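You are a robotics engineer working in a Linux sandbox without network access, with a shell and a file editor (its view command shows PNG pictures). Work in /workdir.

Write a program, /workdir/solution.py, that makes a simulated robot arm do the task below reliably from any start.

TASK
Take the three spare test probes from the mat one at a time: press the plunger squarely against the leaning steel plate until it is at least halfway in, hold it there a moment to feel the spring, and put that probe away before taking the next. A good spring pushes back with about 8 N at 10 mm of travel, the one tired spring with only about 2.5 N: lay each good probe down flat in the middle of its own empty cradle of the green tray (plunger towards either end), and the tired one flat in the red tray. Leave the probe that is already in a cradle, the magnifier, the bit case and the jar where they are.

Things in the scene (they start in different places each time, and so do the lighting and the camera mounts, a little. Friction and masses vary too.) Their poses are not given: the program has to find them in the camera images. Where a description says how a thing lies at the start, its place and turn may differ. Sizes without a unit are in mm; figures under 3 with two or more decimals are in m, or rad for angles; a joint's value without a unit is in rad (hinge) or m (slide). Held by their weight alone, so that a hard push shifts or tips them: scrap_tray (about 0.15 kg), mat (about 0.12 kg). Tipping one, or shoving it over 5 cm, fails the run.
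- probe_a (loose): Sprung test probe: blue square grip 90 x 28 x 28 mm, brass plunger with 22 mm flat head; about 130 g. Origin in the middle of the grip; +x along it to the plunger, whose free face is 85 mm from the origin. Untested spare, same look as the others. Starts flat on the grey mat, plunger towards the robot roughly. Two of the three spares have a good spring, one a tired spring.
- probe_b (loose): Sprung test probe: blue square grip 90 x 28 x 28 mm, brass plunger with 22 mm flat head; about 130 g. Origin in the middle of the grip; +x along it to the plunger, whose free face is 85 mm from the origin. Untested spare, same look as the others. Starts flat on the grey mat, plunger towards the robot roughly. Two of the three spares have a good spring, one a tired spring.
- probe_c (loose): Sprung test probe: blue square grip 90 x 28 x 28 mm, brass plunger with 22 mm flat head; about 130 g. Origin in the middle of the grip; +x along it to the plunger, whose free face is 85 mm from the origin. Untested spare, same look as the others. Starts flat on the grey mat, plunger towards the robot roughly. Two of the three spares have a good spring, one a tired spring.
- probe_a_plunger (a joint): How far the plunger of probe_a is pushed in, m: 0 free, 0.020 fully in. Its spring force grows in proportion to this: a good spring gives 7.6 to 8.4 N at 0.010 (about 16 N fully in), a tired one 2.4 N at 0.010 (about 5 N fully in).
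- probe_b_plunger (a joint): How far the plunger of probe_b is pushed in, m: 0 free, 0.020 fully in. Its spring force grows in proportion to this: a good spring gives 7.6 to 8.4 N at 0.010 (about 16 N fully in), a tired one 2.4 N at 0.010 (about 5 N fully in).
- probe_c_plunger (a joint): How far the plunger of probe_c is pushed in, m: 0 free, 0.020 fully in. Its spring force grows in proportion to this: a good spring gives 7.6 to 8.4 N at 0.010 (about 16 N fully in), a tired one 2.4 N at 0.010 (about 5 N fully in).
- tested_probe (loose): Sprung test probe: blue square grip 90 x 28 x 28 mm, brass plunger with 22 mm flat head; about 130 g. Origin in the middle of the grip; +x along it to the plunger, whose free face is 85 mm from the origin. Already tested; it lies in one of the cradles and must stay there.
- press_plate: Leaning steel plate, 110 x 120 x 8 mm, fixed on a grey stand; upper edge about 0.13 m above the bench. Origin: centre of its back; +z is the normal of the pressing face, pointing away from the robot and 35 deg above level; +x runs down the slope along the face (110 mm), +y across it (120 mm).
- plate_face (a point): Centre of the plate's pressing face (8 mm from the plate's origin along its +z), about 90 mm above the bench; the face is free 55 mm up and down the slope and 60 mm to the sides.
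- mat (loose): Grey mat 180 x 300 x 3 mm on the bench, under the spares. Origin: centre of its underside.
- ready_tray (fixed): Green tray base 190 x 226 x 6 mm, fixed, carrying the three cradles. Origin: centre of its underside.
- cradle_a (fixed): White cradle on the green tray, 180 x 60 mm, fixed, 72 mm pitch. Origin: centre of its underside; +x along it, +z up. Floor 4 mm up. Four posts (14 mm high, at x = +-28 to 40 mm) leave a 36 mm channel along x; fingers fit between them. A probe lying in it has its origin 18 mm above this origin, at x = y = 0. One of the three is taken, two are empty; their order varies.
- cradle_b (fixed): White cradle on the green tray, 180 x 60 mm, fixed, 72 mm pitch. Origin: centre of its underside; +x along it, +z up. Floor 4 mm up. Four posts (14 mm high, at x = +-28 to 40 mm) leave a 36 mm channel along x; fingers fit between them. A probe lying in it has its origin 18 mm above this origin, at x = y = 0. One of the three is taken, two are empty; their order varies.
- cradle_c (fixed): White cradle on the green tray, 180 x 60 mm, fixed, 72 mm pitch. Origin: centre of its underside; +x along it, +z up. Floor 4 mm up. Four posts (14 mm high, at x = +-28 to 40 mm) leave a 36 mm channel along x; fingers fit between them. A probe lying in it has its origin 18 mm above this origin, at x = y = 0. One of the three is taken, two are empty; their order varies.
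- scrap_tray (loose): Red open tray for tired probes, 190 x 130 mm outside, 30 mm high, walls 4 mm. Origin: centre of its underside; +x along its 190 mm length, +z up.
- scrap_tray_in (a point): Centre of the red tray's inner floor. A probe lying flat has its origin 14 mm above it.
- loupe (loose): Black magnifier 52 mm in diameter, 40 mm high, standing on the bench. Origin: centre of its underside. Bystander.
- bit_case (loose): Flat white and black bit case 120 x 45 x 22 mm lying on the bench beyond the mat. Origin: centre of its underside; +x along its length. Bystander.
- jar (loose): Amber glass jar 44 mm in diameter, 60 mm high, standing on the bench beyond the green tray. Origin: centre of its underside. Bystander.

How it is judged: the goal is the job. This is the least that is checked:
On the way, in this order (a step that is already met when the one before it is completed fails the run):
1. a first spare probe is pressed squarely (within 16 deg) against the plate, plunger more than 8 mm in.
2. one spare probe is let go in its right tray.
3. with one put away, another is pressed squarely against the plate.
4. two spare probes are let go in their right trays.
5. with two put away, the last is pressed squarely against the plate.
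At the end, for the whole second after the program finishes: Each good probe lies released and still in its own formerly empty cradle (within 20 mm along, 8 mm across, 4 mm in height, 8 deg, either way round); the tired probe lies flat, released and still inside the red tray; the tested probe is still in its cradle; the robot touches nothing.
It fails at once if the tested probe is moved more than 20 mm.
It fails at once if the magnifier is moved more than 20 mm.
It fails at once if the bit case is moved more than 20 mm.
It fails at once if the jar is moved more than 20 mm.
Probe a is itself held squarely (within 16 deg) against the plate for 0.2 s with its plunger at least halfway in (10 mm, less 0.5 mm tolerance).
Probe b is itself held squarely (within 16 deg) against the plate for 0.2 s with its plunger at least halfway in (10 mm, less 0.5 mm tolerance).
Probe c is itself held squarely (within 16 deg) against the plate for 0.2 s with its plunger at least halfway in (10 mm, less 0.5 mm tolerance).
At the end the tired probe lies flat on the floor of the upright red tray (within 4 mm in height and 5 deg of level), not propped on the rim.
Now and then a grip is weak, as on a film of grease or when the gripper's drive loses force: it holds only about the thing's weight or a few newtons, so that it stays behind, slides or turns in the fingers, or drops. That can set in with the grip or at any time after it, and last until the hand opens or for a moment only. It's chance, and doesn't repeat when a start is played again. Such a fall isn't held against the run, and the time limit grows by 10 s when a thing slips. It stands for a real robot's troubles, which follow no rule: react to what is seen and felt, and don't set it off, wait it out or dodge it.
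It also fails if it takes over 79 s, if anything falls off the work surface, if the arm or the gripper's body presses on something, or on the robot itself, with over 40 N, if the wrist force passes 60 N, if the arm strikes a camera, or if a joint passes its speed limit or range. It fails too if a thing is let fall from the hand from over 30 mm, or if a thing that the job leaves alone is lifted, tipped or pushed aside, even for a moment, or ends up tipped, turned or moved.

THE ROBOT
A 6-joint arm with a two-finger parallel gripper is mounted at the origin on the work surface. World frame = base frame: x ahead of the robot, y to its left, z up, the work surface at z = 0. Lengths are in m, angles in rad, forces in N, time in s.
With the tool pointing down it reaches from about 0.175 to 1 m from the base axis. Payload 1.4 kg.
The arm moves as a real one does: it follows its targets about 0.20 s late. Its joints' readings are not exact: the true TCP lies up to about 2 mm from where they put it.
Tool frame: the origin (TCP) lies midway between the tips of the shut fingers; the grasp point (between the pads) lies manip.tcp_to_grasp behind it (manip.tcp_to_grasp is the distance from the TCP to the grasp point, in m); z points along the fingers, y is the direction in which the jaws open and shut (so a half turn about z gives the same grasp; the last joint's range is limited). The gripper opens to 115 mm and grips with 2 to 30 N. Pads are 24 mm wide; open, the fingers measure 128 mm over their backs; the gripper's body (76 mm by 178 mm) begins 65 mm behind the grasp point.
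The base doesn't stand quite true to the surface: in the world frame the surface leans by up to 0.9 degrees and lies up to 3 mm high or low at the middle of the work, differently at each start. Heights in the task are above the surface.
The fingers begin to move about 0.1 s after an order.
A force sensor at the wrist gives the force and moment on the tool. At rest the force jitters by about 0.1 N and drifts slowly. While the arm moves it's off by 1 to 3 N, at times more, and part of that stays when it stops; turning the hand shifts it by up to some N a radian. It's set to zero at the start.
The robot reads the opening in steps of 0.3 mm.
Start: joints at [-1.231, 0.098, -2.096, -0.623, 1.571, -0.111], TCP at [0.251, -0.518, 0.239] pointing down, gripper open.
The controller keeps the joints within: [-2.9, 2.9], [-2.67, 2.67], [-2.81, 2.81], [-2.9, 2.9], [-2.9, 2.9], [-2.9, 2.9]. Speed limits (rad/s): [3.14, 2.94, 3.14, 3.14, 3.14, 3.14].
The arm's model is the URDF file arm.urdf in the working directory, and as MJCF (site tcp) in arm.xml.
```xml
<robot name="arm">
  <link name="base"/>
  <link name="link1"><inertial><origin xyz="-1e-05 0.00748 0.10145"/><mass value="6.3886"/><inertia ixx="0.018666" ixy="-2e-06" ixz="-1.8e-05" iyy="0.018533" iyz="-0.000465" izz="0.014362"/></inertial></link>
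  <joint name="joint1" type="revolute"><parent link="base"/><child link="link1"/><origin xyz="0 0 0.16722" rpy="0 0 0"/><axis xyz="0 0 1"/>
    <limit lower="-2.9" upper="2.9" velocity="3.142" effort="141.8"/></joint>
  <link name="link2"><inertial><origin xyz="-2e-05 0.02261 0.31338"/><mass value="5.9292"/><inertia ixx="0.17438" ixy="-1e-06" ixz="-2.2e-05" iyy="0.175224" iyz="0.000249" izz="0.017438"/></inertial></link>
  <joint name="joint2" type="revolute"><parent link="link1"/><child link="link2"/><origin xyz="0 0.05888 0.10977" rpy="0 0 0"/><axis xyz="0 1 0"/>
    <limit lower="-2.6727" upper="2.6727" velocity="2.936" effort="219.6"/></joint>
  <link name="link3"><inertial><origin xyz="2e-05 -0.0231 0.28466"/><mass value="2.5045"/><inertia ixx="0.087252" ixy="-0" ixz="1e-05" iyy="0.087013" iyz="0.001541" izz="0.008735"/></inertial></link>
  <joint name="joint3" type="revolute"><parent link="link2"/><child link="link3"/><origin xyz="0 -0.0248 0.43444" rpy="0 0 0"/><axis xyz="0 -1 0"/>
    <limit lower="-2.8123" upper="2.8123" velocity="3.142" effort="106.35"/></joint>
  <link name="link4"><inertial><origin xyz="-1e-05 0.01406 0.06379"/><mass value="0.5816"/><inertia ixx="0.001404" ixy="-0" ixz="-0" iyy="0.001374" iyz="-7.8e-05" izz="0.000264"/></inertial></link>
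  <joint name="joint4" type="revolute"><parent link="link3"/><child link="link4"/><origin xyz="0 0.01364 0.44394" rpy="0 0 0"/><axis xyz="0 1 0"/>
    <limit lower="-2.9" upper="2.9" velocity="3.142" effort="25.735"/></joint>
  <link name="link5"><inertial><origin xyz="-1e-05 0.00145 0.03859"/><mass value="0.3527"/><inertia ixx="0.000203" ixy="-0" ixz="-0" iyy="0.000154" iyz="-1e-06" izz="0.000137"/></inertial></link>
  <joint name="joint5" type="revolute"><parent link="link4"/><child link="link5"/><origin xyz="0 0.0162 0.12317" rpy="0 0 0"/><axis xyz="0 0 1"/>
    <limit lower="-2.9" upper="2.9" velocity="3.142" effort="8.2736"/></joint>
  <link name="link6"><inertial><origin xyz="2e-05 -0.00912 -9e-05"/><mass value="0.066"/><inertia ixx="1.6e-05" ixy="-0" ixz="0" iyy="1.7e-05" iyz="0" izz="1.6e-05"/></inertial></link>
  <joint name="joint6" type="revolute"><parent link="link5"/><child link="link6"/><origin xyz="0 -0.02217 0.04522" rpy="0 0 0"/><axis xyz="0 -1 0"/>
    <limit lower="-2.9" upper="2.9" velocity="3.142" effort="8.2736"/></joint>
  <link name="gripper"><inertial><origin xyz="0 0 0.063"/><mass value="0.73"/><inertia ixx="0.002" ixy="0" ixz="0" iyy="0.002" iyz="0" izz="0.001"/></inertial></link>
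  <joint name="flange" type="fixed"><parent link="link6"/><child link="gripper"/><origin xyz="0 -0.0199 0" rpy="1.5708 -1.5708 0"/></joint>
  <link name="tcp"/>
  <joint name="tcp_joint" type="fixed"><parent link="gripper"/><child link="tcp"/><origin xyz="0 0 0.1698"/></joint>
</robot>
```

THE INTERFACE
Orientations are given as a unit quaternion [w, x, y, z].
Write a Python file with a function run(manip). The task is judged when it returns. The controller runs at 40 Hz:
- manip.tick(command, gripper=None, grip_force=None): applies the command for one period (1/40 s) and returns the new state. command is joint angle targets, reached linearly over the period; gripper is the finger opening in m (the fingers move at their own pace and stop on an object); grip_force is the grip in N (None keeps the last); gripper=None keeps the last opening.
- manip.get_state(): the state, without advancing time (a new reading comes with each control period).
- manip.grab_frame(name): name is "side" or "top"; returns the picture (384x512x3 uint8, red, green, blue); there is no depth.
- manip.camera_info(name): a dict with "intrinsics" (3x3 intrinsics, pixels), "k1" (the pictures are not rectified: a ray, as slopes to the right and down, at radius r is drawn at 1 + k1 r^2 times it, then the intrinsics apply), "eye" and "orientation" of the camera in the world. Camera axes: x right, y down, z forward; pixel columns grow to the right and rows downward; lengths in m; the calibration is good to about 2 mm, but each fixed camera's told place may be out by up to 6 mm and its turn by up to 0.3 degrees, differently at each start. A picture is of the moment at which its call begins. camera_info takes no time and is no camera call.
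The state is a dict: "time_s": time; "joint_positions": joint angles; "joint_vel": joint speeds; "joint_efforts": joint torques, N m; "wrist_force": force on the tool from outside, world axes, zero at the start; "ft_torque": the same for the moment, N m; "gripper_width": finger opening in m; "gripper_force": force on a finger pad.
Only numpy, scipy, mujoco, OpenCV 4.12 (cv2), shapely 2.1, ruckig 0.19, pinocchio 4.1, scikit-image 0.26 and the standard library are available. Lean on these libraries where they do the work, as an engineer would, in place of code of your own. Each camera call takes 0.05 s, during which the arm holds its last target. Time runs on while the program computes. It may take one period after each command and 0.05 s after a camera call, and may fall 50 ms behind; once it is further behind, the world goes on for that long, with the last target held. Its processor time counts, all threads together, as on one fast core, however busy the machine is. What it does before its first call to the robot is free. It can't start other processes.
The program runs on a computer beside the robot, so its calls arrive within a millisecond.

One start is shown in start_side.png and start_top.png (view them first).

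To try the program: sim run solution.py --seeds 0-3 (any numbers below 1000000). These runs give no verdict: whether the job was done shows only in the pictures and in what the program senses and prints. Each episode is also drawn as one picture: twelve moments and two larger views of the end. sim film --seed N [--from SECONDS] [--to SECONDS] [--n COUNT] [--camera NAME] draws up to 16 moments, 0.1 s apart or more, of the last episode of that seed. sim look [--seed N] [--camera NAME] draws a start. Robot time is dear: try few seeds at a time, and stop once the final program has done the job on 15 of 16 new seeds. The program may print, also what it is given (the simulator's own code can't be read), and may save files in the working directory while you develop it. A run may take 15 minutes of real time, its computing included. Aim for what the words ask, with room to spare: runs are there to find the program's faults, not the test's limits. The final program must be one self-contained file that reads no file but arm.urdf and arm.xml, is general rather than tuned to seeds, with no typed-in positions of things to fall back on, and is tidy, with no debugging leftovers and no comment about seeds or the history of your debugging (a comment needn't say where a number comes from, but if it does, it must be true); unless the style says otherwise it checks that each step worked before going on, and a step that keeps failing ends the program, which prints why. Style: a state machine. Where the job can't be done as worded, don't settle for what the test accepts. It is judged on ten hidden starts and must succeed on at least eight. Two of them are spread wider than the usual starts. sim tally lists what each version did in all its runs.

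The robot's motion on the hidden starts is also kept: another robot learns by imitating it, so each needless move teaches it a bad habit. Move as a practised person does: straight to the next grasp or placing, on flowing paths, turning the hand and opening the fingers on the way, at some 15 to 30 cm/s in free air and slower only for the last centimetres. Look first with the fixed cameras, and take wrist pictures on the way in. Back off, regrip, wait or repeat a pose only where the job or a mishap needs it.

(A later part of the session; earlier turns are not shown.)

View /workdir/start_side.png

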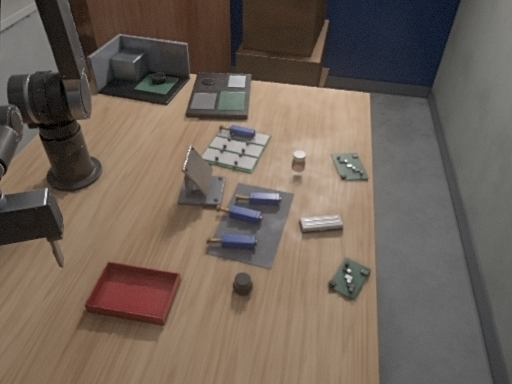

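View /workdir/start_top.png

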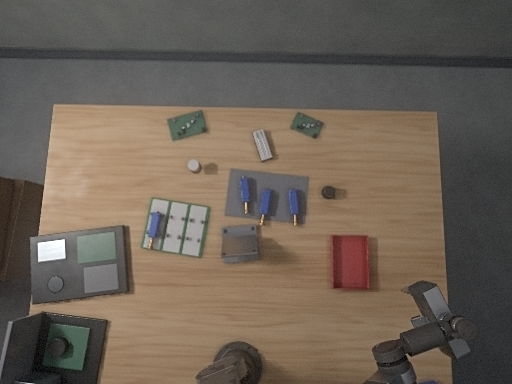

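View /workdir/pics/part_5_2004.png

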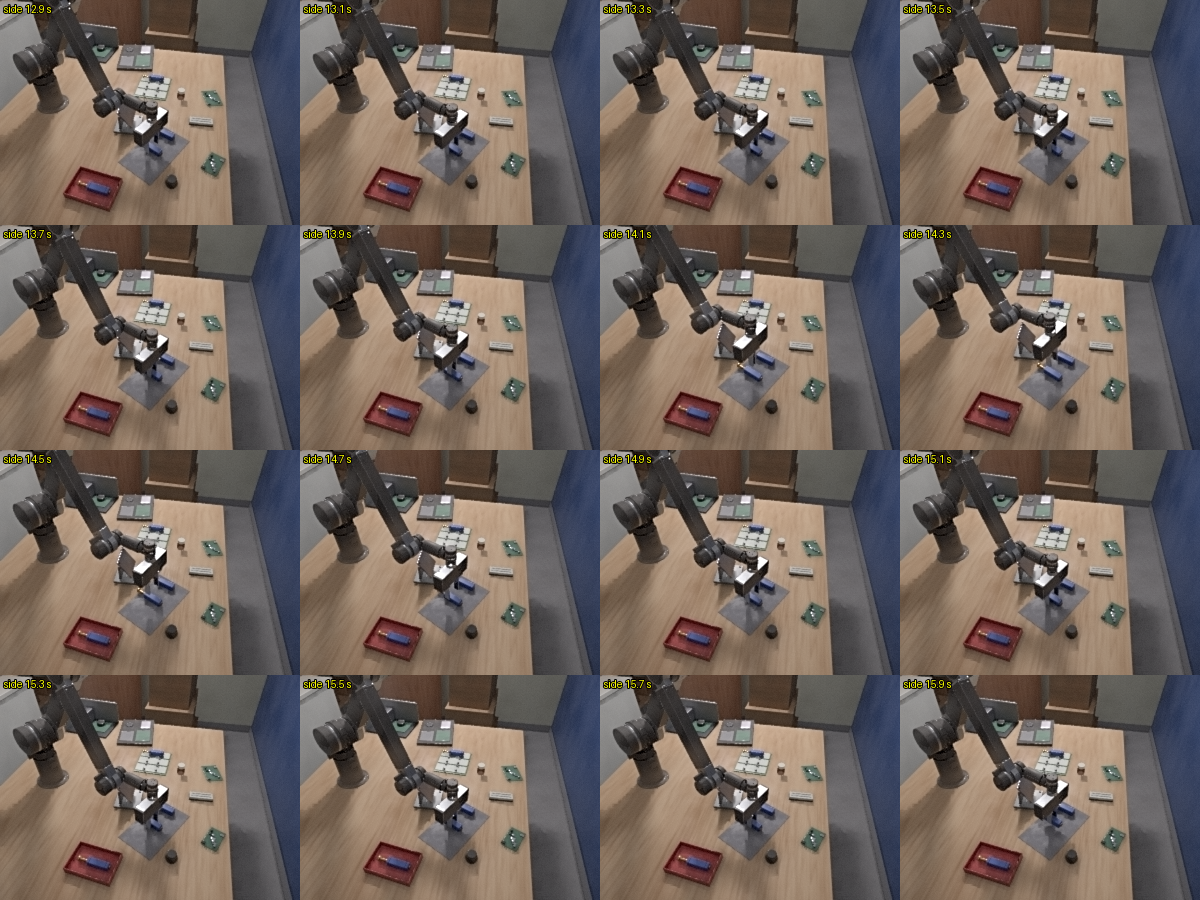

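```bash
cd /workdir && sim run solution.py --seeds 2008-2011
```

```text
seed 2008: ran (31.54 s, 0.77 s of it while the program computed)
  peaks (forces smoothed over 0.04 s; joint_speed as a share of its limit): {'wrist_N': 11.57, 'joint_speed': 0.47}
  printed:
      8.1 s  spare 3: 11.0 N at 14 mm: good
     10.8 s  spare 3: put away
     16.3 s  spare 1: 11.5 N at 14 mm: good
     19.9 s  spare 1: put away
     26.0 s  spare 2: 3.4 N at 14 mm: tired
     29.2 s  spare 2: put away
    All three spares are tested and put away.
seed 2009: ran (31.53 s, 0.91 s of it while the program computed)
  peaks (forces smoothed over 0.04 s; joint_speed as a share of its limit): {'wrist_N': 12.38, 'joint_speed': 0.44}
  printed:
      7.5 s  spare 3: 3.6 N at 15 mm: tired
     11.2 s  spare 3: put away
     17.4 s  spare 2: 10.8 N at 14 mm: good
     20.0 s  spare 2: put away
     26.3 s  spare 1: 11.5 N at 14 mm: good
     29.2 s  spare 1: put away
    All three spares are tested and put away.
seed 2010: ran (32.25 s, 0.82 s of it while the program computed)
  peaks (forces smoothed over 0.04 s; joint_speed as a share of its limit): {'wrist_N': 11.62, 'joint_speed': 0.54}
  printed:
      8.2 s  spare 3: 3.6 N at 15 mm: tired
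     12.1 s  spare 3: put away
     18.4 s  spare 2: 11.5 N at 14 mm: good
     21.2 s  spare 2: put away
     27.0 s  spare 1: 11.7 N at 14 mm: good
     29.9 s  spare 1: put away
    All three spares are tested and put away.
seed 2011: ran (43.46 s, 0.78 s of it while the program computed)
  peaks (forces smoothed over 0.04 s; joint_speed as a share of its limit): {'wrist_N': 18.56, 'joint_speed': 0.45}
  printed:
      8.3 s  spare 3: 3.3 N at 14 mm: tired
     12.1 s  spare 3: put away
     18.9 s  spare 2: 11.2 N at 14 mm: good
     21.5 s  spare 2: put away
     28.0 s  spare 1: 11.5 N at 14 mm: good
     30.3 s  spare 1: landed on a post
     30.9 s  spare 1: landed on a post
     31.7 s  spare 1: landed on a post
     32.3 s  spare 1: does not come down flat
     41.2 s  spare 1: put away
    All three spares are tested and put away.
seed 2008 drawn, picture: /workdir/pics/film_41_2008.png
seed 2009 drawn, picture: /workdir/pics/film_41_2009.png
seed 2010 drawn, picture: /workdir/pics/film_41_2010.png
seed 2011 drawn, picture: /workdir/pics/film_41_2011.png
4 run
```

View /workdir/pics/film_41_2011.png

```bash
cd /workdir && sim film --seed 2011 --from 27.8 --to 35.3 --n 16 --camera side; sim tally | tail -1
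```

View /workdir/pics/film_41_2008.png

View /workdir/pics/film_41_2009.png

View /workdir/pics/film_41_2010.png

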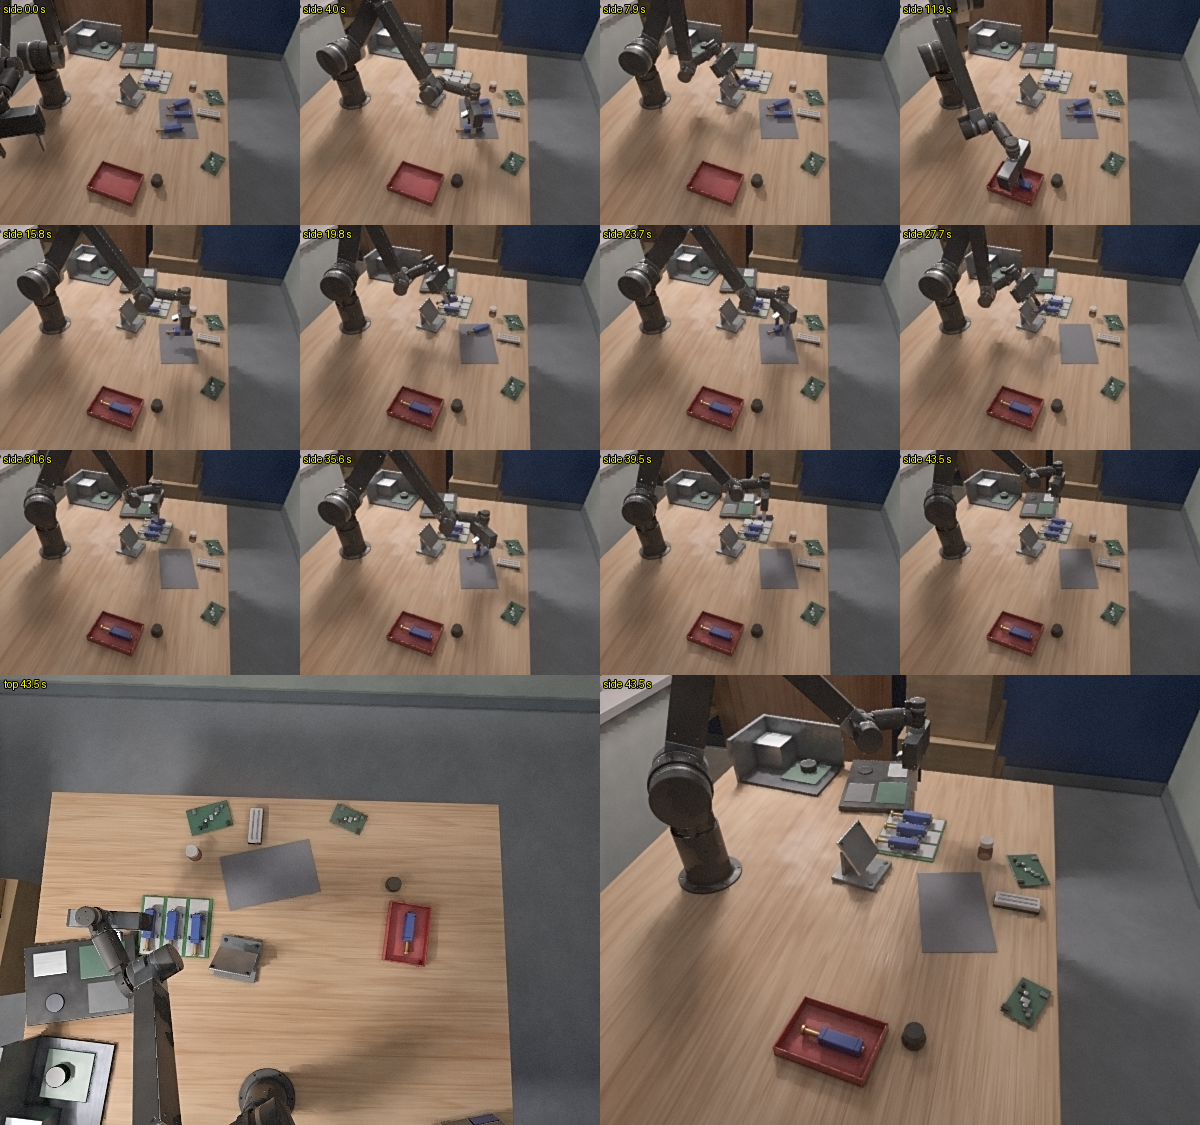

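```text
picture: /workdir/pics/part_6_2011.png
version 16, solution.py as it stands: 12 runs, on seeds 2000-2011; peak wrist force 19 N, highest fall 0 mm, largest shift of a thing to be left alone 0 mm
```

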